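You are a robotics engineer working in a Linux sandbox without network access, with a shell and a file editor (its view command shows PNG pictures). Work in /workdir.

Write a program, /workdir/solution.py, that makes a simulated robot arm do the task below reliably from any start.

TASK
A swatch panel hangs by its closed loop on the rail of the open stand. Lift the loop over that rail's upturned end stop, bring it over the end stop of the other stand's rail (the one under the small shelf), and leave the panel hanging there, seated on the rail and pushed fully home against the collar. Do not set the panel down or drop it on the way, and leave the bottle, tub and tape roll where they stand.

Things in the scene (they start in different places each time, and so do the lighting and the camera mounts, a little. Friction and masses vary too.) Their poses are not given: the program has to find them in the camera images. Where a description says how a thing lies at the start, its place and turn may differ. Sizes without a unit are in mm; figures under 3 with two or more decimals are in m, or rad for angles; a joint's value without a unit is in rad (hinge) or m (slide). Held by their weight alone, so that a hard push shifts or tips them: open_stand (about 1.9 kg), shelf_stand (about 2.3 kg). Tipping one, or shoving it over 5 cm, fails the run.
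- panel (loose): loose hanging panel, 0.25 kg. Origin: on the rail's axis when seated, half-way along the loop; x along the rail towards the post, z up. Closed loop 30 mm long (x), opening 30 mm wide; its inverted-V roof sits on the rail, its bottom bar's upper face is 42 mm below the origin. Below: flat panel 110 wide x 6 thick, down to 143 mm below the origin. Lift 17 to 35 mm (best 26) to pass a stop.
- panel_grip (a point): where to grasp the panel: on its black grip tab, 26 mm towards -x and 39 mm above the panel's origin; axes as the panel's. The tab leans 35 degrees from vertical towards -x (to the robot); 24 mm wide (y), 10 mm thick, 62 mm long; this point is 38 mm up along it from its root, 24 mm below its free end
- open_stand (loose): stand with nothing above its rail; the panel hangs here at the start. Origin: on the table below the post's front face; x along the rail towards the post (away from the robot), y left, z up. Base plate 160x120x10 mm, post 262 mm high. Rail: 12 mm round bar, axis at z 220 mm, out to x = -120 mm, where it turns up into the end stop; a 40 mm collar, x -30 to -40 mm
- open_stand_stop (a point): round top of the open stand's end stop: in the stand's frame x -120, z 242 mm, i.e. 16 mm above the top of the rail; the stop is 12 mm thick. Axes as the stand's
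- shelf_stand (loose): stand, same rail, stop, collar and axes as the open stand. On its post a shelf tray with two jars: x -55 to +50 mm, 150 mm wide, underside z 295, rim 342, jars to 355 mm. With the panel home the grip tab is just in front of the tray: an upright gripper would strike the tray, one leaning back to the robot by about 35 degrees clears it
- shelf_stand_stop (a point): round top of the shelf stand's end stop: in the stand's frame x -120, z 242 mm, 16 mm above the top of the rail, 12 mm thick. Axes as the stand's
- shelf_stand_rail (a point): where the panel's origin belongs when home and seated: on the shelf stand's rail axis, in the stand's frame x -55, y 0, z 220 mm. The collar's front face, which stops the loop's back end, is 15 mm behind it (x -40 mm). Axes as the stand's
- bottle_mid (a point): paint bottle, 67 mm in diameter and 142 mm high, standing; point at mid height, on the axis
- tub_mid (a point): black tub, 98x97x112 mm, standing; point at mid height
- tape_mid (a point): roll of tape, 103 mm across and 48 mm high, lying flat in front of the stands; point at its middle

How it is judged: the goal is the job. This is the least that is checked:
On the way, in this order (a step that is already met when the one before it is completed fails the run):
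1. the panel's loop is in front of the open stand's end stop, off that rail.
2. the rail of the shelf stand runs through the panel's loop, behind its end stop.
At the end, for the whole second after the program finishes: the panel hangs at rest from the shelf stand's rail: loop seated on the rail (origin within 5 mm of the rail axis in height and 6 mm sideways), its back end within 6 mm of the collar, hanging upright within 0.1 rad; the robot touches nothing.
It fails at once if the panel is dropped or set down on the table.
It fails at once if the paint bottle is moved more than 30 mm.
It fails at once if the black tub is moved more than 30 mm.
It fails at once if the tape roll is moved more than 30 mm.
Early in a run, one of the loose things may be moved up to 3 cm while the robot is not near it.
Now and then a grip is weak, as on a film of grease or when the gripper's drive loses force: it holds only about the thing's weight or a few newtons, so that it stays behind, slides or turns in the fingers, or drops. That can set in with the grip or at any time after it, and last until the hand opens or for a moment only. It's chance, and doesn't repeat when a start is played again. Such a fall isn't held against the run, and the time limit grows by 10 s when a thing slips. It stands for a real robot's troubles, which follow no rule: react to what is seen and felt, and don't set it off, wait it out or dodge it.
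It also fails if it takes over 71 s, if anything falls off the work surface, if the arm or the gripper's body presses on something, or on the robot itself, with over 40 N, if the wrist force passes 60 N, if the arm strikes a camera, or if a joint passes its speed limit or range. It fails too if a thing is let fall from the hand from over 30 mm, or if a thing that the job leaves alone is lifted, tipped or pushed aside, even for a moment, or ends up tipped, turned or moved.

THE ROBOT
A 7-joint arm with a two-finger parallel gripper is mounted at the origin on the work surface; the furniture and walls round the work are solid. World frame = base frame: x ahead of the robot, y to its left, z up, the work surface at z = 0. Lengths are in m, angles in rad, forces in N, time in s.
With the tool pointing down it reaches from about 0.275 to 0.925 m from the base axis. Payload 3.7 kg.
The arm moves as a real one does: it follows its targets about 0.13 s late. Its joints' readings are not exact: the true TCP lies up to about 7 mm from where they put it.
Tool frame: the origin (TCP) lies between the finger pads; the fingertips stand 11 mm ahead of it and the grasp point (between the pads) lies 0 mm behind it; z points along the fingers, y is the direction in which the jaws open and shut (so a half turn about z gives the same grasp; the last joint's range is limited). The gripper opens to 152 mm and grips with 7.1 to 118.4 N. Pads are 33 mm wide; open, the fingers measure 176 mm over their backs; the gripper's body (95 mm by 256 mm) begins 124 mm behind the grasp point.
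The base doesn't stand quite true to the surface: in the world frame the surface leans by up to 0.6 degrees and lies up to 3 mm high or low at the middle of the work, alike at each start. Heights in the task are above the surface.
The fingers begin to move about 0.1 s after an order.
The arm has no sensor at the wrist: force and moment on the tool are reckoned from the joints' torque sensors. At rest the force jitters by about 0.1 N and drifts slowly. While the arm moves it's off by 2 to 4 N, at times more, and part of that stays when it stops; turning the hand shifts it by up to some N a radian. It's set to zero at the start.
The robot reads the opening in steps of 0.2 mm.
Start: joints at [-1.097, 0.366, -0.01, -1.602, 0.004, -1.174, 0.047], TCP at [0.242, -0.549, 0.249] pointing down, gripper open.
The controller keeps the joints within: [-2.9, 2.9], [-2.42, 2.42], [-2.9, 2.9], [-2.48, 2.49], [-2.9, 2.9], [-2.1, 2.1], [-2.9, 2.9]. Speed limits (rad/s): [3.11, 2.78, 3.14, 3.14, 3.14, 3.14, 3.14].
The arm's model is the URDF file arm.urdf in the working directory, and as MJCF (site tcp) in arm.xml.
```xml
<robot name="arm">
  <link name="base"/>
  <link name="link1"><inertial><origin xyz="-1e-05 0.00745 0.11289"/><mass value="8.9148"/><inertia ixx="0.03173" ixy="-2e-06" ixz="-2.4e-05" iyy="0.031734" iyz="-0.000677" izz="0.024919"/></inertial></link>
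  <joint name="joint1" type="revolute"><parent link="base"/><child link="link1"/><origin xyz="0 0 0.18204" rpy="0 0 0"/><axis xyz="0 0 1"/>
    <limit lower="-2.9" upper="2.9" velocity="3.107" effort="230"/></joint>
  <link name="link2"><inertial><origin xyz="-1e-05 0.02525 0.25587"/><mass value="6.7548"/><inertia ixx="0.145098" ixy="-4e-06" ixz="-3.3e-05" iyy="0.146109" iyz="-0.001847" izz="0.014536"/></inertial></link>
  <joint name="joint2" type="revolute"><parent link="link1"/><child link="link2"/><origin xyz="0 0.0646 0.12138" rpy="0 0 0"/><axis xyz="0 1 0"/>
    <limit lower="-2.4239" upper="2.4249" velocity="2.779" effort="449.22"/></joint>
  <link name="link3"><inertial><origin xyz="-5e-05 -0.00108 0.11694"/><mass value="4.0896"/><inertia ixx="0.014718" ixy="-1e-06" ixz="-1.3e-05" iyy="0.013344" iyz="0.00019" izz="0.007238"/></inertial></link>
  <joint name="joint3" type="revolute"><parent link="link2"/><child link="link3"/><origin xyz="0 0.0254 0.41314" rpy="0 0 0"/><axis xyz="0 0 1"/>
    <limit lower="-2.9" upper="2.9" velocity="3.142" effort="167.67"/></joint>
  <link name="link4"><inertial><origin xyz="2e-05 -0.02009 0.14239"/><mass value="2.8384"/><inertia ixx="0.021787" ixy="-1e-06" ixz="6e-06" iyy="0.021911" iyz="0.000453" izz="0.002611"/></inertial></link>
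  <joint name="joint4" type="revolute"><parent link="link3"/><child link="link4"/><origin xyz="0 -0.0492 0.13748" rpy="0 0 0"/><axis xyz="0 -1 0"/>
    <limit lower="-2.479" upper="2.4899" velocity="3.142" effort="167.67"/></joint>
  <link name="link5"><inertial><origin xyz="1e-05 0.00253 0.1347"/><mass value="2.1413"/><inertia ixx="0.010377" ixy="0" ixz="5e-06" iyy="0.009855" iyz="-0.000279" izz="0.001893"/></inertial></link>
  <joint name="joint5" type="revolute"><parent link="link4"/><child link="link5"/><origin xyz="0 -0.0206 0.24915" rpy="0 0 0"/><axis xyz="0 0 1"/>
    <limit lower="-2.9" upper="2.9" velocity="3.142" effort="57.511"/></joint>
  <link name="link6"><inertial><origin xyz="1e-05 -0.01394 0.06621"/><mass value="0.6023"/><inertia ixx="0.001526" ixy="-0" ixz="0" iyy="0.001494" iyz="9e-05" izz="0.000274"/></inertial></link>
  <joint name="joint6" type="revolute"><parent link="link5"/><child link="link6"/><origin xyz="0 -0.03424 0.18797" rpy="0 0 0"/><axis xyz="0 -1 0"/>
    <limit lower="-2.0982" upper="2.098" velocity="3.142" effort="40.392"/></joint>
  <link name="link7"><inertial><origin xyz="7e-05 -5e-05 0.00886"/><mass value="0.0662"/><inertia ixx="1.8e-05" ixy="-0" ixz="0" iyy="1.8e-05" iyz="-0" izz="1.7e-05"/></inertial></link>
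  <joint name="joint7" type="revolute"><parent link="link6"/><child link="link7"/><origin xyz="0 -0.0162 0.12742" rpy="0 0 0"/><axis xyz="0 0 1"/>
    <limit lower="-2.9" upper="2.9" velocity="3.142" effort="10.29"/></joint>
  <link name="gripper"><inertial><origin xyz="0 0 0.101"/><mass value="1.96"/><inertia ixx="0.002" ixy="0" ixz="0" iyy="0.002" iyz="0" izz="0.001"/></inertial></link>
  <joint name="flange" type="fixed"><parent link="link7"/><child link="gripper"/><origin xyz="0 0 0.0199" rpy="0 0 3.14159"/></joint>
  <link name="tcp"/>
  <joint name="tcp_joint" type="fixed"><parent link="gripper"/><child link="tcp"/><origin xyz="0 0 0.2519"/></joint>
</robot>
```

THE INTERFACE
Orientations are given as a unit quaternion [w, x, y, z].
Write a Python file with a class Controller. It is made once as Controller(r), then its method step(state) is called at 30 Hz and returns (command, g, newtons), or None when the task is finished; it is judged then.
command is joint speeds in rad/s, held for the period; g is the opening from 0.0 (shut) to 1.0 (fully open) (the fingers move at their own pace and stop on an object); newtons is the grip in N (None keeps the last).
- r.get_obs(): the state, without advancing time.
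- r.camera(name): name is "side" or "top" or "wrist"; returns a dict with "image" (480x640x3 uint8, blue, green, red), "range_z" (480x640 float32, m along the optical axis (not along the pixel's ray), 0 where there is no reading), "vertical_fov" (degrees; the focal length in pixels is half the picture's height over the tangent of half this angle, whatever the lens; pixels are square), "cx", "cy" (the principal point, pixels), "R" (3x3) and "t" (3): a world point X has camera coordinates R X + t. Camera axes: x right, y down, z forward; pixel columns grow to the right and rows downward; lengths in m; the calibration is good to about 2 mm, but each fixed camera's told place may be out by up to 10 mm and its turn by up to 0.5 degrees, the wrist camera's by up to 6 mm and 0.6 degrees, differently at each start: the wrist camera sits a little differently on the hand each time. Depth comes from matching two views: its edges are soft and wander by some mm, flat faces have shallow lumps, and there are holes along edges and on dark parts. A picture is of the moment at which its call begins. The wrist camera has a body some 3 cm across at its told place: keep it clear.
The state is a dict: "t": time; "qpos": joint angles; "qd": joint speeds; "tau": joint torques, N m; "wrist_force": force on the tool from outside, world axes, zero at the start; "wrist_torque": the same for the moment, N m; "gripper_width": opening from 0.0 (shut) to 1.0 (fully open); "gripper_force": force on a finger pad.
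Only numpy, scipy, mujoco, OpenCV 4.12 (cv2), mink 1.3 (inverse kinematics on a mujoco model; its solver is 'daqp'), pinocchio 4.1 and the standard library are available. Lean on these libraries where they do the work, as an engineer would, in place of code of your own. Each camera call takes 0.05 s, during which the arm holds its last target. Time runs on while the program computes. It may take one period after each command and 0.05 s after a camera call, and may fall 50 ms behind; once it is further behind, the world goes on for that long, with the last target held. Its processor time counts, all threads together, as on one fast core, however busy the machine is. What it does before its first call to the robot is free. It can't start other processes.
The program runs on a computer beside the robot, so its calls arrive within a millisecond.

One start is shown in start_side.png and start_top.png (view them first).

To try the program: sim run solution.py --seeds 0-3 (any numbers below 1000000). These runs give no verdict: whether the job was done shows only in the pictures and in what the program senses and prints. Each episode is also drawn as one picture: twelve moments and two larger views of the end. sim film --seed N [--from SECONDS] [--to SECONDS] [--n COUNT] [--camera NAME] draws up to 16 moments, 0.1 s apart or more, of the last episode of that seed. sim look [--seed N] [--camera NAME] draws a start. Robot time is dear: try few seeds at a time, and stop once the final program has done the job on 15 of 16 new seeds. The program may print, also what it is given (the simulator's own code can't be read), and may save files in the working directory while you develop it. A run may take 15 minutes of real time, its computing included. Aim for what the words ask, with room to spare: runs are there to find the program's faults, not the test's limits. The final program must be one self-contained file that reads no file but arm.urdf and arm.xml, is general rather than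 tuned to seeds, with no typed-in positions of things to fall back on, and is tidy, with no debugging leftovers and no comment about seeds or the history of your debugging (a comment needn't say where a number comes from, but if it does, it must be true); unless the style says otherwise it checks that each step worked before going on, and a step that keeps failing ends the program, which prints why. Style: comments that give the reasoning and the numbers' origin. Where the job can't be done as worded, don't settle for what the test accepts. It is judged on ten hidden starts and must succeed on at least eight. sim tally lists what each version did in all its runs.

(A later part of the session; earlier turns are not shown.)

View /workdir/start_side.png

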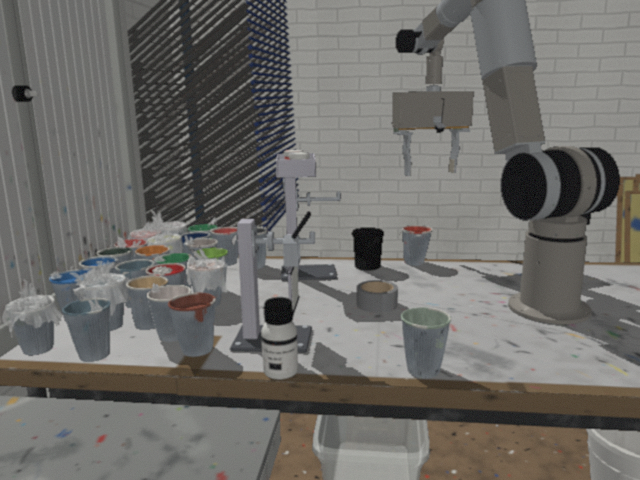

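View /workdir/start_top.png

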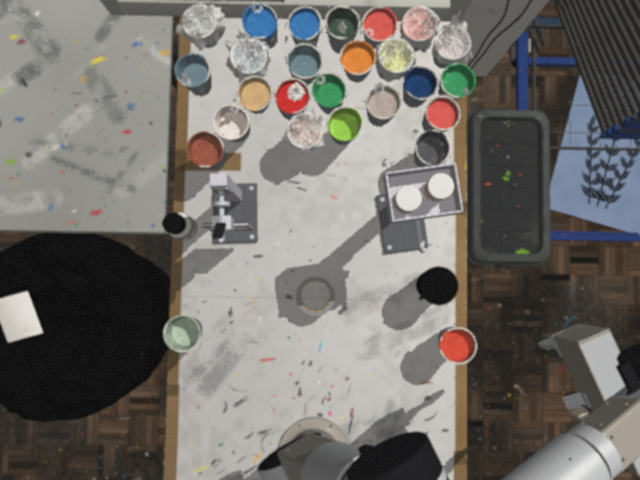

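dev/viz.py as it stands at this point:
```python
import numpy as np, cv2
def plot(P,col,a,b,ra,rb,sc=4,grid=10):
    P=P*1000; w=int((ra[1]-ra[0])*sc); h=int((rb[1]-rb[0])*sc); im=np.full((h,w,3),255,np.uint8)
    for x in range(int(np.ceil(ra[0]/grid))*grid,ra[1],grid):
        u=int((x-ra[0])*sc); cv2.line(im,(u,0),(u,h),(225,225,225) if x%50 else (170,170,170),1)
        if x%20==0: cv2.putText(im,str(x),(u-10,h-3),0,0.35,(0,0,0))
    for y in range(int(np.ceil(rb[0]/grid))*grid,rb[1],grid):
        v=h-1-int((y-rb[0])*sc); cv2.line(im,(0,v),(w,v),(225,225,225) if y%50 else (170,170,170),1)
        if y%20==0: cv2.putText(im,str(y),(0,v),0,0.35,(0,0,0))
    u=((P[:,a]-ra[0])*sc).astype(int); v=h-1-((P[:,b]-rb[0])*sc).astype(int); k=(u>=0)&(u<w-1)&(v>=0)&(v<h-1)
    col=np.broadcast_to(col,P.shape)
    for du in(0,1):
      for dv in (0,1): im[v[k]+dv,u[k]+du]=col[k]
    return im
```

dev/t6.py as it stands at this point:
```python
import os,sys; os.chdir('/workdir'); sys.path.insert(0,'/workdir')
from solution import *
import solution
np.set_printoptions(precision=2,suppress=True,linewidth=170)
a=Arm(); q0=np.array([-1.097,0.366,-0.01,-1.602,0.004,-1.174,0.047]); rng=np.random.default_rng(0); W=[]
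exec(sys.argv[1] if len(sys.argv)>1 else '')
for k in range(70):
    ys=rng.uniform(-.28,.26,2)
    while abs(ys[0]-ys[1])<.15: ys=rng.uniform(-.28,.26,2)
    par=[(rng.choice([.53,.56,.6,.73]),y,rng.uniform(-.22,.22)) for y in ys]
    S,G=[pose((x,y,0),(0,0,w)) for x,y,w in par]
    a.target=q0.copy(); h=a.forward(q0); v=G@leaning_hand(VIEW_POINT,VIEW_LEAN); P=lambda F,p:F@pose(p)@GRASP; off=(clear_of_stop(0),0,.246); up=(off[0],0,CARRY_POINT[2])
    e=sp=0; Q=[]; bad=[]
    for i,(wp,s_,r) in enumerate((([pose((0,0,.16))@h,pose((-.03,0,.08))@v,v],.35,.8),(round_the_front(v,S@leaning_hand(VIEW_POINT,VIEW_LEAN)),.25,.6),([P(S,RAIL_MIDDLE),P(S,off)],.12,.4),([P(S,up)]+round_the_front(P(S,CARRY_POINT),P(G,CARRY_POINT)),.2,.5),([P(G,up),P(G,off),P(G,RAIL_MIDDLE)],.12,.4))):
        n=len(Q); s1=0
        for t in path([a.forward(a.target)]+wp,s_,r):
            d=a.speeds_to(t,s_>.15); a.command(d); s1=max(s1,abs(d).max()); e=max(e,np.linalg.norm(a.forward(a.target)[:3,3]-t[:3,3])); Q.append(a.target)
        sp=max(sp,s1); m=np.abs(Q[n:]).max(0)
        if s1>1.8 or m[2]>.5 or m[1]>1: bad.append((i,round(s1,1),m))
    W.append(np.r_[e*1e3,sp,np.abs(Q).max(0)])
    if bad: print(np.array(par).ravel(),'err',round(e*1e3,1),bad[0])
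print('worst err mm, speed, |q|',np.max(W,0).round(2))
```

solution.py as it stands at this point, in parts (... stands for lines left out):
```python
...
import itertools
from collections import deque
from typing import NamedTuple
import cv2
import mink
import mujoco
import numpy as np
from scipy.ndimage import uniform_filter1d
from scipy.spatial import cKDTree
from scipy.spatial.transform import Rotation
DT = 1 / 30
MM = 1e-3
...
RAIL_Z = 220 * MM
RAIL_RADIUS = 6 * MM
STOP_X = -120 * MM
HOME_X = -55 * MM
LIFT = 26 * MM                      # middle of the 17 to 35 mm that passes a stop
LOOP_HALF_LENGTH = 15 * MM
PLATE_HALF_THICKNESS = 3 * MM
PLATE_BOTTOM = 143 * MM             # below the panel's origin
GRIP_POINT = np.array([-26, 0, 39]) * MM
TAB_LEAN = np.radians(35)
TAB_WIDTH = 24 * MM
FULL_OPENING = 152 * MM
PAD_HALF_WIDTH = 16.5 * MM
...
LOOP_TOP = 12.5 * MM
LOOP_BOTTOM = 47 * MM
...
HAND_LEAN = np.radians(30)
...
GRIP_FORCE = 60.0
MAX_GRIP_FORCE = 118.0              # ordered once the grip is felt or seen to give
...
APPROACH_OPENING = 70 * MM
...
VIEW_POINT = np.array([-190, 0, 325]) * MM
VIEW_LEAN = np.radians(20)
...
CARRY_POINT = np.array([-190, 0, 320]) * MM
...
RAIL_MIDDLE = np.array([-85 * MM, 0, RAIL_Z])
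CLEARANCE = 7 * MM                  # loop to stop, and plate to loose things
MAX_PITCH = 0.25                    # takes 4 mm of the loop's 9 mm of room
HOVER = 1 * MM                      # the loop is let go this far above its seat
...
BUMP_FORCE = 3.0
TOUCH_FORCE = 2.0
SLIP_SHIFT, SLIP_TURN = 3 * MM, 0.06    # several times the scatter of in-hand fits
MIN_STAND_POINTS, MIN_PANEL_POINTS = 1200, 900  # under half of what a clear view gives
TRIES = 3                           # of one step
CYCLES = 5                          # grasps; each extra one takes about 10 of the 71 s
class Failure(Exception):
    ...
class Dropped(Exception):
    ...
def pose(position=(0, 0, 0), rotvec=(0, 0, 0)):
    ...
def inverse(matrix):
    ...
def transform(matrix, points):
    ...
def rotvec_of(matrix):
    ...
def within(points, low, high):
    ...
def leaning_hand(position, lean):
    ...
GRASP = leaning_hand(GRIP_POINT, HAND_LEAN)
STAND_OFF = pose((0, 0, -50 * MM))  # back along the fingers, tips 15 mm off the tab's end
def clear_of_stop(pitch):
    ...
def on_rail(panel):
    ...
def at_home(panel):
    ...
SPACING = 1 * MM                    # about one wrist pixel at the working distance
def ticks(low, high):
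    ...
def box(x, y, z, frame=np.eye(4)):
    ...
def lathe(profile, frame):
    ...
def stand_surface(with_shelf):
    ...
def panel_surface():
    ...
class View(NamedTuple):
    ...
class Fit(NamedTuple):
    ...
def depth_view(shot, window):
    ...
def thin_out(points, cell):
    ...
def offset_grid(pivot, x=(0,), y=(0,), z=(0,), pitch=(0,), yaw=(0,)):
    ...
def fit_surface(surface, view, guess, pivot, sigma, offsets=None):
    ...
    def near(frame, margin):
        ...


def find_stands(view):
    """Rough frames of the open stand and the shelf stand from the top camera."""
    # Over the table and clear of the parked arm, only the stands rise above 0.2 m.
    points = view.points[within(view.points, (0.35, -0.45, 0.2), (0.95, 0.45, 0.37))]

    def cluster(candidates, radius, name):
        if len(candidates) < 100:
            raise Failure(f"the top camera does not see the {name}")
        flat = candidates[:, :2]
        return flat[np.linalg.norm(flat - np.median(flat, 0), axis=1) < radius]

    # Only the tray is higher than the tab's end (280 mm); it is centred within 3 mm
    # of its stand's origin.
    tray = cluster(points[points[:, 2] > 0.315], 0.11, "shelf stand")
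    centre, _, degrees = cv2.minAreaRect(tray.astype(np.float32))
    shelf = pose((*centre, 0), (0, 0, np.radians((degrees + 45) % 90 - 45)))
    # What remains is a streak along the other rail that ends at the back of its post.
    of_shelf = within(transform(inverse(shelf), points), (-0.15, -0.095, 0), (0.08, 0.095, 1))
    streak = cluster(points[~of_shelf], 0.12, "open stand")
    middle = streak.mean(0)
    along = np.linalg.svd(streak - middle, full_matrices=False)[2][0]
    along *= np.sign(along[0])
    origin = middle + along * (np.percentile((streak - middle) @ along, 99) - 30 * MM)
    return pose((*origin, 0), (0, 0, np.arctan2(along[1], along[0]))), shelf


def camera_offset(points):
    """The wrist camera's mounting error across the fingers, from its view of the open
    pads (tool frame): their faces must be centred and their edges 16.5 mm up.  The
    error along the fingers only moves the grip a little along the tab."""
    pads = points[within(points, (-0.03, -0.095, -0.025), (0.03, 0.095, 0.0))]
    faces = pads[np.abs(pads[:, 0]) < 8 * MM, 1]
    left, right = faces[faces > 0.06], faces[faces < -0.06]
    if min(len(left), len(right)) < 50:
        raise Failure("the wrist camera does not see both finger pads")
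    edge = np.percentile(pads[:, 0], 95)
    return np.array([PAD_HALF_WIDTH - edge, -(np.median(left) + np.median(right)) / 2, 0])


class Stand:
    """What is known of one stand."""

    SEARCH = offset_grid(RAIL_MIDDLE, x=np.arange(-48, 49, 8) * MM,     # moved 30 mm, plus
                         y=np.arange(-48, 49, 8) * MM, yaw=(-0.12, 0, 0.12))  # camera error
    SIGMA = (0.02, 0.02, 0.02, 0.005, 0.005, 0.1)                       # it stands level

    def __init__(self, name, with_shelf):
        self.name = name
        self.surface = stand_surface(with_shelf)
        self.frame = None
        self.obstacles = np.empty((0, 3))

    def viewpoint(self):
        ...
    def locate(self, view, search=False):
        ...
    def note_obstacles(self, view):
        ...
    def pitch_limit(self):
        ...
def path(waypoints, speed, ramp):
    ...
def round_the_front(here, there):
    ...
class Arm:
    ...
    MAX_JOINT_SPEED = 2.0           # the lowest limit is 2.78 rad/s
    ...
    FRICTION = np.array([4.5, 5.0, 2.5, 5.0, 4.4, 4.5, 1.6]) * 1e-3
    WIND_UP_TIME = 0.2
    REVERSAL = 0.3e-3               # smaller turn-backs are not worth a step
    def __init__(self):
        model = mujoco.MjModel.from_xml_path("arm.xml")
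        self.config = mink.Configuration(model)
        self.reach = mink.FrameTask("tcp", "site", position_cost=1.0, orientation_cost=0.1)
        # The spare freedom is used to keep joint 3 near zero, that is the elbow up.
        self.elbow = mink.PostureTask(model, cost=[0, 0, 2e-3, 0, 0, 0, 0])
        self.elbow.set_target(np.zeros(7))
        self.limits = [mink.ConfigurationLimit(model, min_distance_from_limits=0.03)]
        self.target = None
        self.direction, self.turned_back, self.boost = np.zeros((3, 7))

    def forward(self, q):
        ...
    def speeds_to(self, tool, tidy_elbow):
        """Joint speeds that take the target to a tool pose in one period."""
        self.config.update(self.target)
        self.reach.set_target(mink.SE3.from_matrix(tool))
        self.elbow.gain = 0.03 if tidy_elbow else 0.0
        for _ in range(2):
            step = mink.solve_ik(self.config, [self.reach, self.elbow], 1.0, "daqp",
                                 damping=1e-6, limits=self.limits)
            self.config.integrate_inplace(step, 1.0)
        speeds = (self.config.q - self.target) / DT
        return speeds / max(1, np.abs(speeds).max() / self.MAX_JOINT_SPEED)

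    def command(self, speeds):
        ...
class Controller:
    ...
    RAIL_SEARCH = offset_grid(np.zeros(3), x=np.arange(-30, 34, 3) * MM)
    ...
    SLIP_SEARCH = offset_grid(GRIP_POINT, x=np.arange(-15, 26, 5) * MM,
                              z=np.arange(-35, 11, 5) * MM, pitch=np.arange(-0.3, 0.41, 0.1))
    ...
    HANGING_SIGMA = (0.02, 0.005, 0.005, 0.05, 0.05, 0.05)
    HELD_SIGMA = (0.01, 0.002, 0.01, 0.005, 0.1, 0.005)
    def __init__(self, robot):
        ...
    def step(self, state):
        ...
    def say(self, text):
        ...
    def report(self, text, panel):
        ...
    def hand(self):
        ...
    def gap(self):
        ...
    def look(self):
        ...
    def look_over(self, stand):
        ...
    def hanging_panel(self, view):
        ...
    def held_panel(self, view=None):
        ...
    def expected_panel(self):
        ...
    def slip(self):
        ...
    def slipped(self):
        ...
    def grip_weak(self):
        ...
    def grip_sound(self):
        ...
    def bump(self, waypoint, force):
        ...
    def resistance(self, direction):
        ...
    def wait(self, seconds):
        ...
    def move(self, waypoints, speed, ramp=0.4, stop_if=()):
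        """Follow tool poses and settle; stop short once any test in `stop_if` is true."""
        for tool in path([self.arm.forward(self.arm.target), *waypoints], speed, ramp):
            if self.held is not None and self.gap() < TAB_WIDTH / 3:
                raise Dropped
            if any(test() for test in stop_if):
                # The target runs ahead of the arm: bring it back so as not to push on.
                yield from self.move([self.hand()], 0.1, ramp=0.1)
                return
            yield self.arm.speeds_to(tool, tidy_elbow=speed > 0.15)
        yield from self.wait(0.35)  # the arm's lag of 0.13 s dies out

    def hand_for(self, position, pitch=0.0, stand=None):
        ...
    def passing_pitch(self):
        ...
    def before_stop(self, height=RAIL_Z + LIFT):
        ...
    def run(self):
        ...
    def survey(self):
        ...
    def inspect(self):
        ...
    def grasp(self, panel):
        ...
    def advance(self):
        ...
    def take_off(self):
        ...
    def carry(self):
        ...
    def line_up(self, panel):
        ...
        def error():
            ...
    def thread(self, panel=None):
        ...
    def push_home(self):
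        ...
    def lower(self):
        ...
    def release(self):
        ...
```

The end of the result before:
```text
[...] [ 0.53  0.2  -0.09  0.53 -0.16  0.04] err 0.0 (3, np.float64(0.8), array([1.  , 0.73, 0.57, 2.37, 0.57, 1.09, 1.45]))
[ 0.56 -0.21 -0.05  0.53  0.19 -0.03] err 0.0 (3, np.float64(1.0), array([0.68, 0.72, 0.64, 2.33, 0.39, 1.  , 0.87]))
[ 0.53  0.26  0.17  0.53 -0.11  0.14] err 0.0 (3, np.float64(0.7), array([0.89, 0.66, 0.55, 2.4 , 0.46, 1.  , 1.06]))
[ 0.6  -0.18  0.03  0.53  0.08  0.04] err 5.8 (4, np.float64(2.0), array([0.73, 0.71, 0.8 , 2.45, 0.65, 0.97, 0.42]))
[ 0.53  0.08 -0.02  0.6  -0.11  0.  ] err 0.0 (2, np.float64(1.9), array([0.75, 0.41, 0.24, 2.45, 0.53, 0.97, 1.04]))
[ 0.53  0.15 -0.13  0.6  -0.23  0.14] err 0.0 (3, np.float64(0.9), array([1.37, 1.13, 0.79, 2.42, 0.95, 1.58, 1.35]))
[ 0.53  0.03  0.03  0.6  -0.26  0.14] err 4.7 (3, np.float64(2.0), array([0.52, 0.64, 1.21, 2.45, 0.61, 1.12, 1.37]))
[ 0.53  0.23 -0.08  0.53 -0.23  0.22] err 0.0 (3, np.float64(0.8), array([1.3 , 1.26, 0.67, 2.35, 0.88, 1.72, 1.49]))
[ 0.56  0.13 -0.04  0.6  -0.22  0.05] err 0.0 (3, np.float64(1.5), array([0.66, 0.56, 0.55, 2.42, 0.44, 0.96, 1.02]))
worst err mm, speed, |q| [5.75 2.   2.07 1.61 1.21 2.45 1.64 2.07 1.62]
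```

```bash
cd /workdir; for c in 0.006 0.02 0.05; do (python dev/t6.py "a.elbow=mink.PostureTask(a.config.model,cost=[0,0,$c,0,0,0,0]); a.elbow.set_target(np.zeros(7))" > dev/o_$c) & done; wait; tail -n 12 dev/o_0.*; python - <<'E'
import glob,pickle
from solution import *
c=Controller(None)
class R:
    def camera(s,n): return s.c
c.robot=R()
for f in sorted(glob.glob('dev/data/r_*.pkl')):
    sh=pickle.load(open(f,'rb'))['shots']; O,S=find_stands(depth_view(sh[0][1],1)); c.state=sh[1][2]; c.camera_shift=np.zeros(3)
    c.robot.c,c.state=sh[4][1:]; c.source.frame=O; c.source.locate(c.look(),True)
    print(f[-9:],np.round(O[:2,3],2),round(rotvec_of(O)[2],2),round(rotvec_of(c.source.frame)[2],2),np.round((transform(c.source.frame,RAIL_MIDDLE)-transform(O,RAIL_MIDDLE))*1e3),round(rotvec_of(S)[2],2))
E
```

```text
==> dev/o_0.006 <==
[ 0.53  0.2  -0.09  0.53 -0.16  0.04] err 0.7 (3, np.float64(2.0), array([1.15, 0.63, 0.12, 2.34, 0.63, 1.12, 1.53]))
[ 0.73 -0.06  0.2   0.6   0.16 -0.06] err 0.0 (3, np.float64(1.8), array([0.84, 0.46, 0.06, 2.27, 0.5 , 0.95, 1.16]))
[ 0.53  0.08 -0.02  0.6  -0.11  0.  ] err 0.0 (3, np.float64(1.9), array([0.78, 0.63, 0.11, 2.45, 0.53, 1.03, 1.03]))
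[ 0.53  0.15 -0.13  0.6  -0.23  0.14] err 3.4 (3, np.float64(2.0), array([1.07, 0.63, 0.14, 2.38, 0.62, 1.14, 1.47]))
[ 0.6  -0.02  0.2   0.53  0.25  0.13] err 0.0 (3, np.float64(1.9), array([1.08, 0.62, 0.09, 2.32, 0.5 , 1.03, 1.21]))
[ 0.53  0.03  0.03  0.6  -0.26  0.14] err 0.0 (3, np.float64(2.0), array([1.07, 0.63, 0.11, 2.45, 0.54, 1.17, 1.42]))
[ 0.73 -0.07  0.04  0.56  0.13 -0.16] err 0.0 (3, np.float64(2.0), array([0.96, 0.55, 0.07, 2.31, 0.54, 1.07, 1.38]))
[ 0.73 -0.02  0.09  0.53  0.21 -0.08] err 0.0 (3, np.float64(2.0), array([1.16, 0.63, 0.09, 2.33, 0.55, 1.11, 1.49]))
[ 0.53 -0.03  0.15  0.6   0.16  0.11] err 0.0 (3, np.float64(1.8), array([0.71, 0.62, 0.09, 2.36, 0.36, 0.99, 0.82]))
[ 0.53  0.23 -0.08  0.53 -0.23  0.22] err 3.3 (3, np.float64(2.0), array([1.18, 0.63, 0.14, 2.33, 0.64, 1.22, 1.55]))
[ 0.56  0.01 -0.15  0.73 -0.16  0.03] err 0.1 (3, np.float64(2.0), array([0.58, 0.55, 0.07, 2.43, 0.42, 0.96, 0.84]))
worst err mm, speed, |q| [14.96  2.    1.19  0.64  0.17  2.45  0.68  1.46  1.63]

==> dev/o_0.02 <==
[ 0.6  -0.18  0.03  0.53  0.08  0.04] err 1.3 (3, np.float64(2.0), array([0.86, 0.63, 0.01, 2.33, 0.47, 1.08, 1.06]))
[ 0.53  0.08 -0.02  0.6  -0.11  0.  ] err 4.0 (3, np.float64(2.0), array([0.78, 0.63, 0.05, 2.45, 0.53, 1.03, 1.03]))
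[ 0.53  0.15 -0.13  0.6  -0.23  0.14] err 14.3 (3, np.float64(2.0), array([1.08, 0.63, 0.02, 2.38, 0.63, 1.16, 1.48]))
[ 0.6  -0.02  0.2   0.53  0.25  0.13] err 4.7 (3, np.float64(2.0), array([1.13, 0.62, 0.01, 2.32, 0.52, 1.03, 1.23]))
[ 0.53  0.03  0.03  0.6  -0.26  0.14] err 5.6 (3, np.float64(2.0), array([1.11, 0.63, 0.03, 2.45, 0.54, 1.18, 1.43]))
[ 0.73 -0.07  0.04  0.56  0.13 -0.16] err 3.3 (3, np.float64(2.0), array([1.  , 0.55, 0.01, 2.31, 0.55, 1.08, 1.4 ]))
[ 0.73 -0.02  0.09  0.53  0.21 -0.08] err 6.4 (3, np.float64(2.0), array([1.2 , 0.63, 0.01, 2.33, 0.56, 1.12, 1.5 ]))
[ 0.53 -0.03  0.15  0.6   0.16  0.11] err 3.3 (3, np.float64(2.0), array([0.84, 0.62, 0.01, 2.36, 0.41, 0.99, 0.9 ]))
[ 0.53  0.23 -0.08  0.53 -0.23  0.22] err 13.9 (3, np.float64(2.0), array([1.19, 0.63, 0.02, 2.33, 0.64, 1.22, 1.56]))
[ 0.56  0.01 -0.15  0.73 -0.16  0.03] err 5.2 (3, np.float64(2.0), array([0.67, 0.55, 0.01, 2.43, 0.44, 0.98, 0.87]))
[ 0.56  0.13 -0.04  0.6  -0.22  0.05] err 0.0 (3, np.float64(1.9), array([0.89, 0.56, 0.01, 2.39, 0.56, 1.05, 1.16]))
worst err mm, speed, |q| [30.82  2.    1.22  0.63  0.06  2.45  0.69  1.46  1.63]

==> dev/o_0.05 <==
[ 0.53  0.08 -0.02  0.6  -0.11  0.  ] err 4.9 (3, np.float64(2.0), array([0.76, 0.63, 0.03, 2.45, 0.5 , 1.02, 1.  ]))
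[ 0.53  0.15 -0.13  0.6  -0.23  0.14] err 15.8 (3, np.float64(2.0), array([1.08, 0.63, 0.  , 2.38, 0.63, 1.16, 1.48]))
[ 0.6  -0.02  0.2   0.53  0.25  0.13] err 6.0 (3, np.float64(2.0), array([1.14, 0.62, 0.  , 2.32, 0.52, 1.03, 1.23]))
[ 0.56 -0.2   0.21  0.73  0.1   0.15] err 0.0 (3, np.float64(1.8), array([0.97, 0.54, 0.  , 2.28, 0.59, 1.15, 1.43]))
[ 0.53  0.03  0.03  0.6  -0.26  0.14] err 6.2 (3, np.float64(2.0), array([1.11, 0.63, 0.  , 2.45, 0.54, 1.18, 1.43]))
[ 0.73 -0.07  0.04  0.56  0.13 -0.16] err 3.8 (3, np.float64(2.0), array([1.01, 0.55, 0.  , 2.31, 0.55, 1.08, 1.4 ]))
[ 0.73 -0.02  0.09  0.53  0.21 -0.08] err 7.4 (3, np.float64(2.0), array([1.2 , 0.63, 0.  , 2.33, 0.56, 1.12, 1.5 ]))
[ 0.53 -0.03  0.15  0.6   0.16  0.11] err 4.5 (3, np.float64(2.0), array([0.85, 0.62, 0.  , 2.36, 0.42, 0.99, 0.91]))
[ 0.53  0.23 -0.08  0.53 -0.23  0.22] err 15.5 (3, np.float64(2.0), array([1.19, 0.63, 0.  , 2.33, 0.64, 1.22, 1.56]))
[ 0.56  0.01 -0.15  0.73 -0.16  0.03] err 5.9 (3, np.float64(2.0), array([0.68, 0.55, 0.  , 2.43, 0.45, 0.98, 0.87]))
[ 0.56  0.13 -0.04  0.6  -0.22  0.05] err 0.0 (3, np.float64(1.9), array([0.89, 0.56, 0.  , 2.39, 0.56, 1.05, 1.16]))
worst err mm, speed, |q| [32.54  2.    1.22  0.63  0.03  2.45  0.69  1.46  1.63]
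00874.pkl [0.61 0.09] 0.03 0.03 [ 7.  3. -5.] -0.14
02191.pkl [ 0.7  -0.14] -0.03 -0.03 [ -6. -17.  -2.] -0.12
07047.pkl [ 0.6  -0.08] 0.05 0.04 [ 7. -4. -6.] 0.1
08436.pkl [ 0.65 -0.07] -0.06 -0.08 [ 7. -1. -3.] 0.11
08515.pkl [ 0.63 -0.04] -0.09 -0.1 [-2. -4. -4.] 0.11
09201.pkl [ 0.64 -0.03] -0.12 -0.11 [-1. -5. -0.] -0.09
09767.pkl [0.61 0.02] 0.08 0.04 [ 8.  0. -7.] 0.41
11929.pkl [0.68 0.04] 0.08 0.04 [ 9.  6. -3.] 0.14
12819.pkl [0.66 0.11] -0.07 -0.04 [-0. -3.  0.] -0.06
14759.pkl [ 0.58 -0.12] 0.03 0.01 [-0.  2. -3.] -0.11
18749.pkl [ 0.68 -0.08] -0.06 -0.06 [  1. -23.  -2.] 0.02
20726.pkl [ 0.62 -0.23] -0.06 -0.08 [  8. -11.  -6.] -0.14
21018.pkl [ 0.64 -0.29] 0.17 0.14 [ 4.  2. -4.] -0.1
21505.pkl [ 0.71 -0.04] 0.13 0.13 [  0. -16.  -3.] -0.04
22932.pkl [0.68 0.08] -0.16 -0.13 [11. -8. -5.] -0.07
25024.pkl [0.67 0.13] -0.16 -0.16 [-8. -5. -3.] 0.08
26187.pkl [0.71 0.08] -0.12 -0.15 [-7.  2.  1.] -0.11
26212.pkl [0.71 0.17] 0.08 0.07 [ -7. -12.  -1.] 0.19
29728.pkl [0.68 0.16] -0.08 -0.13 [10. -5.  5.] 0.02
30036.pkl [0.6  0.06] -0.15 -0.13 [-10.  -9.  -4.] -0.14
31927.pkl [ 0.66 -0.14] -0.06 -0.09 [ 3. -8. -3.] 0.0
```

```bash
cd /workdir; python - <<'E'
s=open('solution.py').read()
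def rep(a,b):
    global s
    assert s.count(a)==1,(a,s.count(a)); s=s.replace(a,b)
rep('''        # The spare freedom is used to keep joint 3 near zero, that is the elbow up.
        self.elbow = mink.PostureTask(model, cost=[0, 0, 2e-3, 0, 0, 0, 0])''','''        # The spare freedom is used to keep joint 3 near zero, that is the elbow up.  The
        # cost is too small to bend the path, yet stops wide swings in front of the base.
        self.elbow = mink.PostureTask(model, cost=[0, 0, 6e-3, 0, 0, 0, 0])''')
rep('''        """Joint speeds that take the target to a tool pose in one period."""''','''        """Joint speeds, period by period, that take the target to a nearby tool pose: in
        one period, unless a joint would have to go too fast for that."""''')
rep('''        return speeds / max(1, np.abs(speeds).max() / self.MAX_JOINT_SPEED)''','''        periods = int(np.abs(speeds).max() / self.MAX_JOINT_SPEED) + 1
        return [speeds / periods] * periods''')
rep("yield self.arm.speeds_to(","yield from self.arm.speeds_to(")
rep('''    points = view.points[within(view.points, (0.35, -0.45, 0.2), (0.95, 0.45, 0.37))]
''','''    points = view.points[within(view.points, (0.35, -0.45, 0.2), (0.95, 0.45, 0.37))]
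    # Pixels are 2 mm apart on a real surface; a stray point has few neighbours.
    points = points[cKDTree(points).query_ball_point(points, 6 * MM, return_length=True) >= 8]
''')
import glob,pickle,numpy as np,importlib,solution
fs=sorted(glob.glob('dev/data/r_*.pkl')); tops=[pickle.load(open(f,'rb'))['shots'] for f in fs]
old=[solution.find_stands(solution.depth_view(t[0][1],1)) for t in tops]
open('solution.py','w').write(s); importlib.reload(solution)
from solution import *
c=Controller(None)
class R:
    def camera(s,n): return s.c
c.robot=R()
for f,sh,o in zip(fs,tops,old):
    O,S=find_stands(depth_view(sh[0][1],1)); c.camera_shift=np.zeros(3)
    c.robot.c,c.state=sh[4][1:]; c.source.frame=O; c.source.locate(c.look(),True)
    c.robot.c,c.state=sh[-1][1:]; c.goal.frame=S
    try: c.goal.locate(c.look(),True)
    except Failure: pass
    print(f[-9:],'open yaw err',round(rotvec_of(O)[2]-rotvec_of(c.source.frame)[2],2),np.round((O-o[0])[:2,3]*1e3),'shelf yaw err old/new',np.round([rotvec_of(x)[2]-rotvec_of(c.goal.frame)[2] for x in (o[1],S)],2),np.round((c.goal.frame-S)[:2,3]*1e3))
E
sed -i 's/d=a.speeds_to(t,s_>.15); a.command(d);/D=a.speeds_to(t,s_>.15); [a.command(d) for d in D]; d=D[0];/; s/if s1>1.8 or/if/' dev/t6.py; python dev/t6.py
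```

```text
00874.pkl open yaw err -0.0 [-9. -1.] shelf yaw err old/new [-0.01 -0.01] [31. 13.]
02191.pkl open yaw err -0.01 [-6.  1.] shelf yaw err old/new [-0.   -0.02] [-23.  -7.]
07047.pkl open yaw err -0.01 [-7. -0.] shelf yaw err old/new [ 0.   -0.03] [ 24. -17.]
08436.pkl open yaw err 0.01 [-6. -0.] shelf yaw err old/new [ 0.01 -0.08] [-4. -1.]
08515.pkl open yaw err 0.0 [-3.  1.] shelf yaw err old/new [0.01 0.02] [-14. -13.]
09201.pkl open yaw err -0.01 [-6.  1.] shelf yaw err old/new [0.07 0.06] [14.  2.]
09767.pkl open yaw err 0.03 [-6. -0.] shelf yaw err old/new [0.28 0.27] [  5. -29.]
11929.pkl open yaw err 0.03 [-4. -0.] shelf yaw err old/new [0.02 0.01] [-16.  17.]
12819.pkl open yaw err -0.03 [-10.   1.] shelf yaw err old/new [0. 0.] [23. -4.]
14759.pkl open yaw err 0.04 [-3. -0.] shelf yaw err old/new [0.01 0.  ] [21. -5.]
18749.pkl open yaw err -0.01 [-4. -0.] shelf yaw err old/new [-0.01  0.02] [ 27. -12.]
20726.pkl open yaw err -0.02 [-7.  1.] shelf yaw err old/new [0.02 0.02] [-16.   3.]
21018.pkl open yaw err -0.01 [-6.  0.] shelf yaw err old/new [0.02 0.02] [ 18. -18.]
21505.pkl open yaw err -0.0 [-9. -1.] shelf yaw err old/new [-0.    0.02] [ 30. -24.]
22932.pkl open yaw err -0.0 [-9.  1.] shelf yaw err old/new [ 0.03 -0.01] [ 30. -21.]
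25024.pkl open yaw err -0.0 [-9.  1.] shelf yaw err old/new [ 0.01 -0.01] [ -3. -19.]
26187.pkl open yaw err 0.02 [-9.  0.] shelf yaw err old/new [-0.   -0.01] [  7. -18.]
26212.pkl open yaw err 0.03 [-11.  -1.] shelf yaw err old/new [0.06 0.22] [4. 4.]
29728.pkl open yaw err 0.06 [-8. -0.] shelf yaw err old/new [0. 0.] [ 13. -28.]
30036.pkl open yaw err -0.0 [-5.  1.] shelf yaw err old/new [0.02 0.02] [5. 2.]
31927.pkl open yaw err 0.0 [-7.  1.] shelf yaw err old/new [ 0.   -0.01] [13. 13.]
worst err mm, speed, |q| [0.05 2.   1.19 0.64 0.13 2.45 0.68 1.46 1.63]
```

```bash
cd /workdir; python - <<'E'
import sys; sys.path.insert(0,'dev')
import pickle
from solution import *
from viz import plot
out=[]
for f in ('09767','26212','08436','09201'):
    v=depth_view(pickle.load(open(f'dev/data/r_{f}.pkl','rb'))['shots'][0][1],1); O,S=find_stands(v)
    P=v.points-S[:3,3]; P=P[within(P,(-.15,-.15,.2),(.15,.15,.4))]
    col=np.where(P[:,2:]>0.315,(0,0,220),(255,180,120)); out.append(np.vstack([plot(P,col,1,0,(-120,120),(-130,100),2),plot(P,col,1,2,(-120,120),(250,380),2)]))
cv2.imwrite('dev/v.png',np.hstack(out))
E
```

View /workdir/dev/v.png

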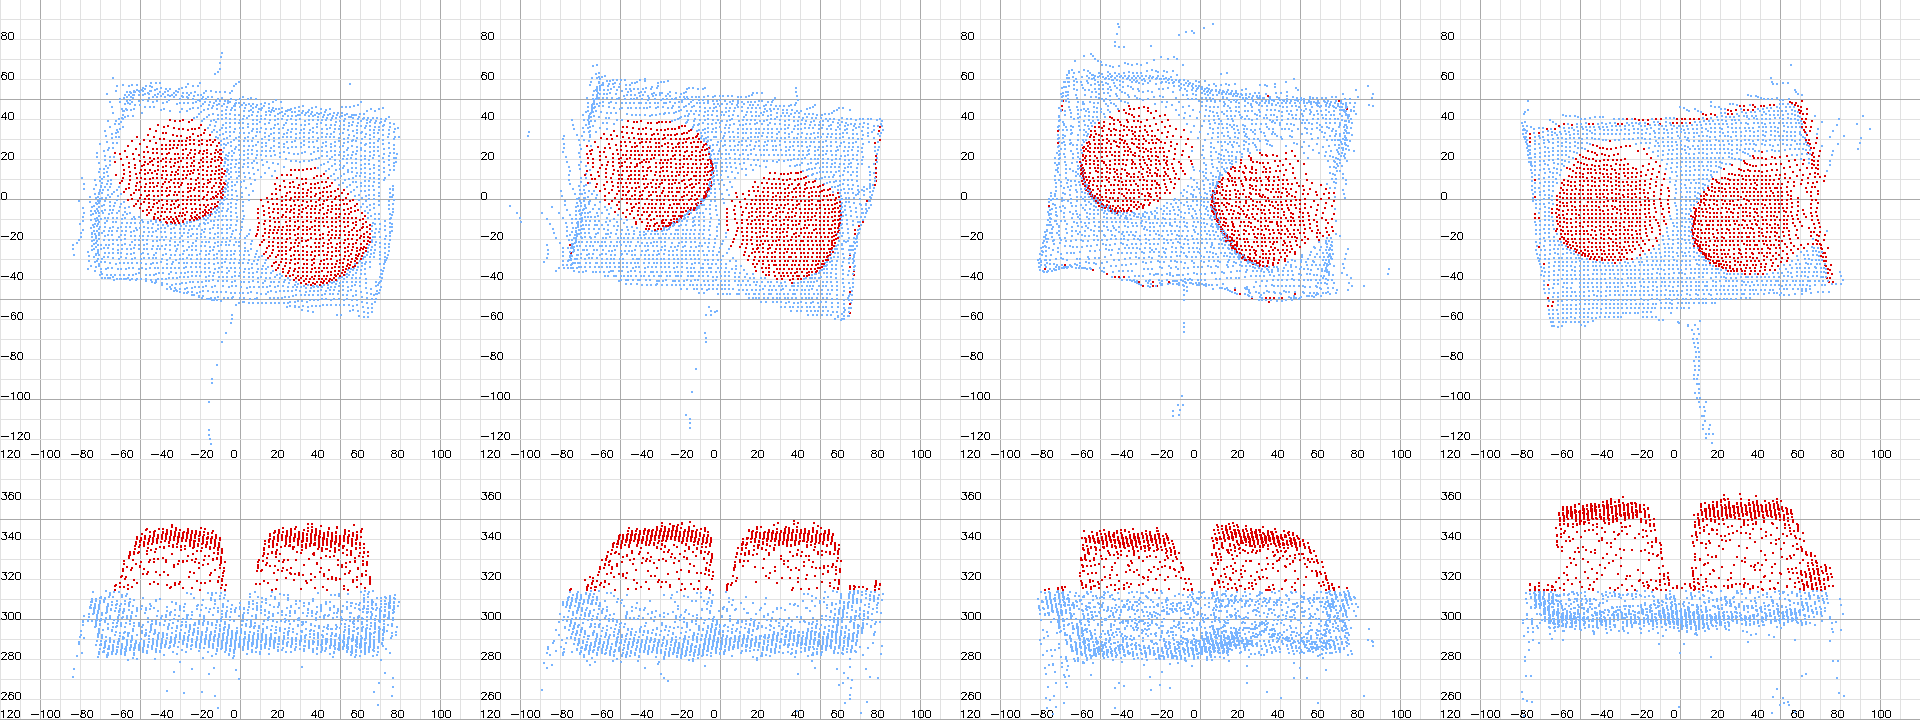

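```bash
cd /workdir; python - <<'E'
s=open('solution.py').read()
a=s.index("    def cluster(candidates"); b=s.index("def camera_offset")
s=s[:a]+'''    def middle_of(candidates, name):
        if len(candidates) < 100:
            raise Failure(f"the top camera does not see the {name}")
        return np.median(candidates[:, :2], axis=0)

    def around(candidates, centre, radius):
        flat = candidates[:, :2]
        return flat[np.linalg.norm(flat - centre, axis=1) < radius]

    # This camera's heights are good to about 15 mm.  The jars (355 mm) then stand out
    # above the tab (280 mm), and the tray's floor (299 mm) gives the outline round them,
    # which is centred within 3 mm of the stand's origin and 92 mm to its corners.
    jars = middle_of(points[points[:, 2] > 0.315], "shelf stand")
    tray = around(points[points[:, 2] > 0.27], jars, 0.105)
    centre, _, degrees = cv2.minAreaRect(tray.astype(np.float32))
    shelf = pose((*centre, 0), (0, 0, np.radians((degrees + 45) % 90 - 45)))
    # What remains is a streak along the other rail.  It ends at the back of the 30 mm
    # post, of which the soft depth edge takes about 5 mm.
    rest = points[~within(transform(inverse(shelf), points), (-0.15, -0.095, 0), (0.08, 0.095, 1))]
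    streak = around(rest, middle_of(rest, "open stand"), 0.12)
    middle = streak.mean(0)
    along = np.linalg.svd(streak - middle, full_matrices=False)[2][0]
    along *= np.sign(along[0])
    origin = middle + along * (np.percentile((streak - middle) @ along, 99) - 25 * MM)
    return pose((*origin, 0), (0, 0, np.arctan2(along[1], along[0]))), shelf


'''+s[b:]
open('solution.py','w').write(s)
import glob,pickle
from solution import *
c=Controller(None)
class R:
    def camera(s,n): return s.c
c.robot=R()
for f in sorted(glob.glob('dev/data/r_*.pkl')):
    sh=pickle.load(open(f,'rb'))['shots']
    v=depth_view(sh[0][1],1); O,S=find_stands(v); c.camera_shift=np.zeros(3)
    c.robot.c,c.state=sh[4][1:]; c.source.frame=O; c.source.locate(c.look(),True)
    c.robot.c,c.state=sh[-1][1:]; c.goal.frame=S
    try: c.goal.locate(c.look(),True)
    except Failure: pass
    L=transform(inverse(S),v.points); jz=np.percentile(L[within(L,(-.05,-.07,.25),(.05,.07,.4)),2],90)
    print(f[-9:],'open',round(rotvec_of(O)[2]-rotvec_of(c.source.frame)[2],2),np.round((c.source.frame-O)[:2,3]*1e3),'shelf',round(rotvec_of(S)[2]-rotvec_of(c.goal.frame)[2],2),np.round((c.goal.frame-S)[:2,3]*1e3),'jar z',round(jz*1e3))
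E
awk 'length>100' solution.py
```

```text
00874.pkl open -0.0 [13.  4.] shelf 0.03 [29. 13.] jar z 345
02191.pkl open -0.01 [ -6. -17.] shelf -0.02 [-23.  -7.] jar z 359
07047.pkl open -0.01 [10. -5.] shelf 0.03 [ 25. -14.] jar z 358
08436.pkl open 0.01 [ 8. -2.] shelf 0.03 [-12.   1.] jar z 341
08515.pkl open 0.0 [-4. -5.] shelf 0.02 [-14. -12.] jar z 354
09201.pkl open -0.01 [ 1. -5.] shelf 0.05 [19.  3.] jar z 356
09767.pkl open 0.03 [11. -2.] shelf 0.01 [  4. -30.] jar z 342
11929.pkl open 0.03 [9. 3.] shelf 0.03 [-15.  14.] jar z 352
12819.pkl open -0.03 [ 4. -1.] shelf 0.0 [23. -4.] jar z 359
14759.pkl open 0.01 [-2.  0.] shelf 0.01 [21. -5.] jar z 359
18749.pkl open -0.01 [  0. -23.] shelf 0.02 [ 27. -12.] jar z 357
20726.pkl open -0.02 [ 10. -13.] shelf 0.02 [-17.   5.] jar z 348
21018.pkl open -0.0 [ 5. -1.] shelf 0.02 [ 18. -18.] jar z 359
21505.pkl open -0.0 [  4. -15.] shelf 0.01 [ 30. -23.] jar z 351
22932.pkl open -0.0 [15. -7.] shelf -0.0 [ 31. -15.] jar z 345
25024.pkl open -0.0 [-4. -5.] shelf -0.01 [ -3. -19.] jar z 356
26187.pkl open 0.02 [-3.  0.] shelf -0.01 [  7. -20.] jar z 353
26212.pkl open 0.03 [ -2. -13.] shelf 0.03 [2. 4.] jar z 343
29728.pkl open -0.01 [ 13. -10.] shelf 0.01 [ 13. -28.] jar z 350
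30036.pkl open -0.0 [-10.  -8.] shelf 0.02 [5. 2.] jar z 354
31927.pkl open 0.0 [  5. -10.] shelf -0.01 [13. 13.] jar z 360
```

```bash
cd /workdir; python - <<'E'
s=open('solution.py').read()
a=s.index("    SEARCH = offset_grid(RAIL_MIDDLE"); b=s.index("    def __init__(self, name")
s=s[:a]+'''    # A stand may have been moved by 30 mm, and the top camera may be out by 20 mm.
    SEARCH = offset_grid(RAIL_MIDDLE, x=np.arange(-56, 57, 8) * MM,
                         y=np.arange(-56, 57, 8) * MM, yaw=(-0.12, 0, 0.12))
    # It stands level, to within the table's lean and the camera's tilt.
    SIGMA = (0.02, 0.02, 0.02, 0.005, 0.005, 0.1)

'''+s[b:]
open('solution.py','w').write(s)
E
md5sum solution.py; sim run solution.py --seeds 1000-1007 | tee dev/final_a.txt
```

```text
b37251da6780f793a0b721d82e121cb4  solution.py
seed 1000: ran (30.24 s, 1.51 s of it while the program computed)
  peaks (forces smoothed over 0.04 s; joint_speed as a share of its limit): {'wrist_N': 3.61, 'joint_speed': 0.33}
  printed:
      6.9 s  hanging on the open stand: 9.7 mm from the collar, -0.0 sideways, -0.1 up, roll +0.01, pitch +0.01
     10.6 s  grasped: 9.0 mm from the collar, -0.0 sideways, +0.4 up, roll +0.00, pitch +0.00
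     12.1 s  lifted: 24.9 mm from the collar, +0.7 sideways, +26.3 up, roll -0.00, pitch +0.00
     14.6 s  off the open stand: 92.4 mm from the collar, +0.2 sideways, +26.7 up, roll +0.00, pitch +0.00
     19.3 s  at the stop of the shelf stand: 91.6 mm from the collar, -0.4 sideways, +27.4 up, roll -0.00, pitch -0.00
     21.7 s  threaded: 29.6 mm from the collar, +0.0 sideways, +27.1 up, roll +0.00, pitch +0.00
     25.5 s  pushed home: -0.2 mm from the collar, +0.2 sideways, +1.6 up, roll +0.00, pitch +0.00
     28.9 s  hanging on the shelf stand: 0.9 mm from the collar, -0.2 sideways, +0.2 up, roll -0.00, pitch +0.02
     28.9 s  done
seed 1001: ran (28.77 s, 1.57 s of it while the program computed)
  peaks (forces smoothed over 0.04 s; joint_speed as a share of its limit): {'wrist_N': 5.47, 'joint_speed': 0.21}
  printed:
      5.9 s  hanging on the open stand: 31.8 mm from the collar, -3.2 sideways, +0.7 up, roll +0.00, pitch +0.02
      9.4 s  grasped: 31.9 mm from the collar, -0.5 sideways, +0.7 up, roll +0.01, pitch +0.01
     10.9 s  lifted: 24.7 mm from the collar, +0.4 sideways, +26.5 up, roll -0.00, pitch +0.00
     13.4 s  off the open stand: 92.4 mm from the collar, +0.5 sideways, +27.5 up, roll -0.00, pitch -0.00
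     17.8 s  at the stop of the shelf stand: 93.0 mm from the collar, -0.5 sideways, +27.0 up, roll -0.00, pitch -0.00
     20.2 s  threaded: 29.8 mm from the collar, +0.1 sideways, +26.1 up, roll -0.00, pitch -0.00
     24.0 s  pushed home: 0.2 mm from the collar, +0.1 sideways, +1.2 up, roll -0.00, pitch +0.00
     27.4 s  hanging on the shelf stand: 0.6 mm from the collar, +0.3 sideways, +0.4 up, roll -0.00, pitch +0.02
     27.4 s  done
seed 1002: ran (30.57 s, 1.51 s of it while the program computed)
  peaks (forces smoothed over 0.04 s; joint_speed as a share of its limit): {'wrist_N': 4.57, 'joint_speed': 0.37}
  printed:
      7.2 s  hanging on the open stand: 25.2 mm from the collar, +0.1 sideways, +0.6 up, roll +0.02, pitch +0.02
     10.7 s  grasped: 24.5 mm from the collar, +0.9 sideways, +0.6 up, roll +0.00, pitch +0.01
     12.1 s  lifted: 24.4 mm from the collar, -0.3 sideways, +26.6 up, roll -0.00, pitch +0.00
     14.7 s  off the open stand: 92.4 mm from the collar, +1.2 sideways, +27.8 up, roll -0.00, pitch +0.00
     19.7 s  at the stop of the shelf stand: 92.9 mm from the collar, -0.0 sideways, +26.4 up, roll -0.00, pitch +0.00
     22.1 s  threaded: 29.6 mm from the collar, -0.4 sideways, +26.1 up, roll +0.00, pitch -0.00
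     25.8 s  pushed home: -0.2 mm from the collar, -0.3 sideways, +1.6 up, roll +0.00, pitch +0.00
     29.2 s  hanging on the shelf stand: 0.7 mm from the collar, +0.1 sideways, +0.2 up, roll +0.01, pitch +0.02
     29.2 s  done
seed 1003: ran (29.64 s, 1.38 s of it while the program computed)
  peaks (forces smoothed over 0.04 s; joint_speed as a share of its limit): {'wrist_N': 5.16, 'joint_speed': 0.34}
  printed:
      6.2 s  hanging on the open stand: 15.1 mm from the collar, +0.3 sideways, +0.2 up, roll -0.00, pitch +0.01
      9.8 s  grasped: 15.2 mm from the collar, +0.5 sideways, +0.2 up, roll +0.01, pitch +0.02
     11.2 s  lifted: 24.6 mm from the collar, +0.6 sideways, +26.8 up, roll -0.00, pitch +0.00
     13.8 s  off the open stand: 92.5 mm from the collar, -0.4 sideways, +26.8 up, roll -0.00, pitch +0.00
     18.8 s  at the stop of the shelf stand: 92.3 mm from the collar, -0.1 sideways, +26.9 up, roll -0.00, pitch +0.00
     21.2 s  threaded: 30.0 mm from the collar, -0.1 sideways, +27.2 up, roll -0.00, pitch -0.00
     24.9 s  pushed home: 0.3 mm from the collar, +0.1 sideways, +1.2 up, roll -0.00, pitch +0.00
     28.3 s  hanging on the shelf stand: 0.8 mm from the collar, -0.1 sideways, +0.4 up, roll +0.00, pitch +0.02
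     28.3 s  done
seed 1004: ran (29.76 s, 1.52 s of it while the program computed)
  peaks (forces smoothed over 0.04 s; joint_speed as a share of its limit): {'wrist_N': 5.68, 'joint_speed': 0.43}
  printed:
      6.1 s  hanging on the open stand: 11.4 mm from the collar, +0.3 sideways, +0.1 up, roll +0.00, pitch +0.02
      9.9 s  grasped: 11.1 mm from the collar, -0.3 sideways, +0.1 up, roll +0.01, pitch +0.01
     11.3 s  lifted: 24.8 mm from the collar, +1.4 sideways, +26.7 up, roll -0.00, pitch +0.01
     13.9 s  off the open stand: 92.3 mm from the collar, +1.4 sideways, +27.8 up, roll -0.00, pitch -0.01
     18.8 s  at the stop of the shelf stand: 92.5 mm from the collar, -0.6 sideways, +26.7 up, roll -0.00, pitch -0.00
     21.2 s  threaded: 29.7 mm from the collar, +0.3 sideways, +26.6 up, roll -0.00, pitch -0.00
     25.0 s  pushed home: -0.1 mm from the collar, +0.2 sideways, +1.3 up, roll -0.00, pitch +0.01
     28.4 s  hanging on the shelf stand: 1.1 mm from the collar, -0.1 sideways, +0.1 up, roll +0.01, pitch +0.02
     28.4 s  done
seed 1005: ran (29.46 s, 1.26 s of it while the program computed)
  peaks (forces smoothed over 0.04 s; joint_speed as a share of its limit): {'wrist_N': 5.36, 'joint_speed': 0.37}
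  printed:
      6.1 s  hanging on the open stand: 27.3 mm from the collar, -0.0 sideways, -0.1 up, roll +0.02, pitch +0.01
      9.8 s  grasped: 26.4 mm from the collar, +0.8 sideways, -0.1 up, roll +0.01, pitch +0.01
     11.2 s  lifted: 25.6 mm from the collar, +0.3 sideways, +26.9 up, roll -0.00, pitch +0.01
     13.7 s  off the open stand: 92.3 mm from the collar, -0.5 sideways, +26.0 up, roll +0.00, pitch -0.00
     18.6 s  at the stop of the shelf stand: 91.4 mm from the collar, +0.5 sideways, +27.3 up, roll -0.00, pitch -0.01
     21.1 s  threaded: 30.1 mm from the collar, -0.4 sideways, +27.1 up, roll -0.00, pitch +0.00
     24.7 s  pushed home: 0.1 mm from the collar, +0.5 sideways, +1.5 up, roll +0.00, pitch +0.00
     28.1 s  hanging on the shelf stand: 0.8 mm from the collar, +0.2 sideways, +0.2 up, roll +0.00, pitch +0.01
     28.1 s  done
seed 1006: ran (29.32 s, 1.22 s of it while the program computed)
  peaks (forces smoothed over 0.04 s; joint_speed as a share of its limit): {'wrist_N': 4.31, 'joint_speed': 0.32}
  printed:
      6.3 s  hanging on the open stand: 22.7 mm from the collar, +0.2 sideways, +0.1 up, roll +0.01, pitch +0.02
     10.0 s  grasped: 22.3 mm from the collar, +0.6 sideways, +0.2 up, roll +0.01, pitch +0.01
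     11.4 s  lifted: 24.8 mm from the collar, +0.2 sideways, +27.4 up, roll -0.00, pitch +0.00
     13.9 s  off the open stand: 92.7 mm from the collar, -1.3 sideways, +26.0 up, roll -0.00, pitch -0.01
     18.5 s  at the stop of the shelf stand: 91.2 mm from the collar, -1.0 sideways, +26.4 up, roll -0.00, pitch -0.01
     20.9 s  threaded: 29.9 mm from the collar, +0.1 sideways, +26.8 up, roll -0.00, pitch +0.01
     24.6 s  pushed home: 0.4 mm from the collar, -0.3 sideways, +1.5 up, roll +0.00, pitch +0.00
     28.0 s  hanging on the shelf stand: 0.7 mm from the collar, -0.0 sideways, -0.1 up, roll -0.00, pitch +0.02
     28.0 s  done
seed 1007: ran (30.66 s, 1.59 s of it while the program computed)
  peaks (forces smoothed over 0.04 s; joint_speed as a share of its limit): {'wrist_N': 5.67, 'joint_speed': 0.38}
  printed:
      7.1 s  hanging on the open stand: 37.0 mm from the collar, +0.2 sideways, +0.2 up, roll +0.02, pitch +0.01
     10.7 s  grasped: 37.2 mm from the collar, -0.9 sideways, +0.2 up, roll +0.01, pitch +0.01
     12.2 s  lifted: 24.7 mm from the collar, -0.1 sideways, +26.8 up, roll -0.00, pitch +0.00
     14.7 s  off the open stand: 92.6 mm from the collar, +0.0 sideways, +27.1 up, roll -0.00, pitch +0.00
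     19.7 s  at the stop of the shelf stand: 92.0 mm from the collar, +0.7 sideways, +26.6 up, roll -0.00, pitch +0.00
     22.1 s  threaded: 29.6 mm from the collar, -0.4 sideways, +26.7 up, roll -0.00, pitch -0.00
     25.9 s  pushed home: 0.6 mm from the collar, -0.5 sideways, +1.6 up, roll -0.00, pitch +0.01
     29.3 s  hanging on the shelf stand: 0.6 mm from the collar, -0.2 sideways, +0.1 up, roll -0.00, pitch +0.02
     29.3 s  done
seed 1000 drawn, picture: /workdir/pics/film_42_1000.png
seed 1001 drawn, picture: /workdir/pics/film_42_1001.png
seed 1002 drawn, picture: /workdir/pics/film_42_1002.png
seed 1003 drawn, picture: /workdir/pics/film_42_1003.png
seed 1004 drawn, picture: /workdir/pics/film_42_1004.png
seed 1005 drawn, picture: /workdir/pics/film_42_1005.png
seed 1006 drawn, picture: /workdir/pics/film_42_1006.png
seed 1007 drawn, picture: /workdir/pics/film_42_1007.png
8 run
```

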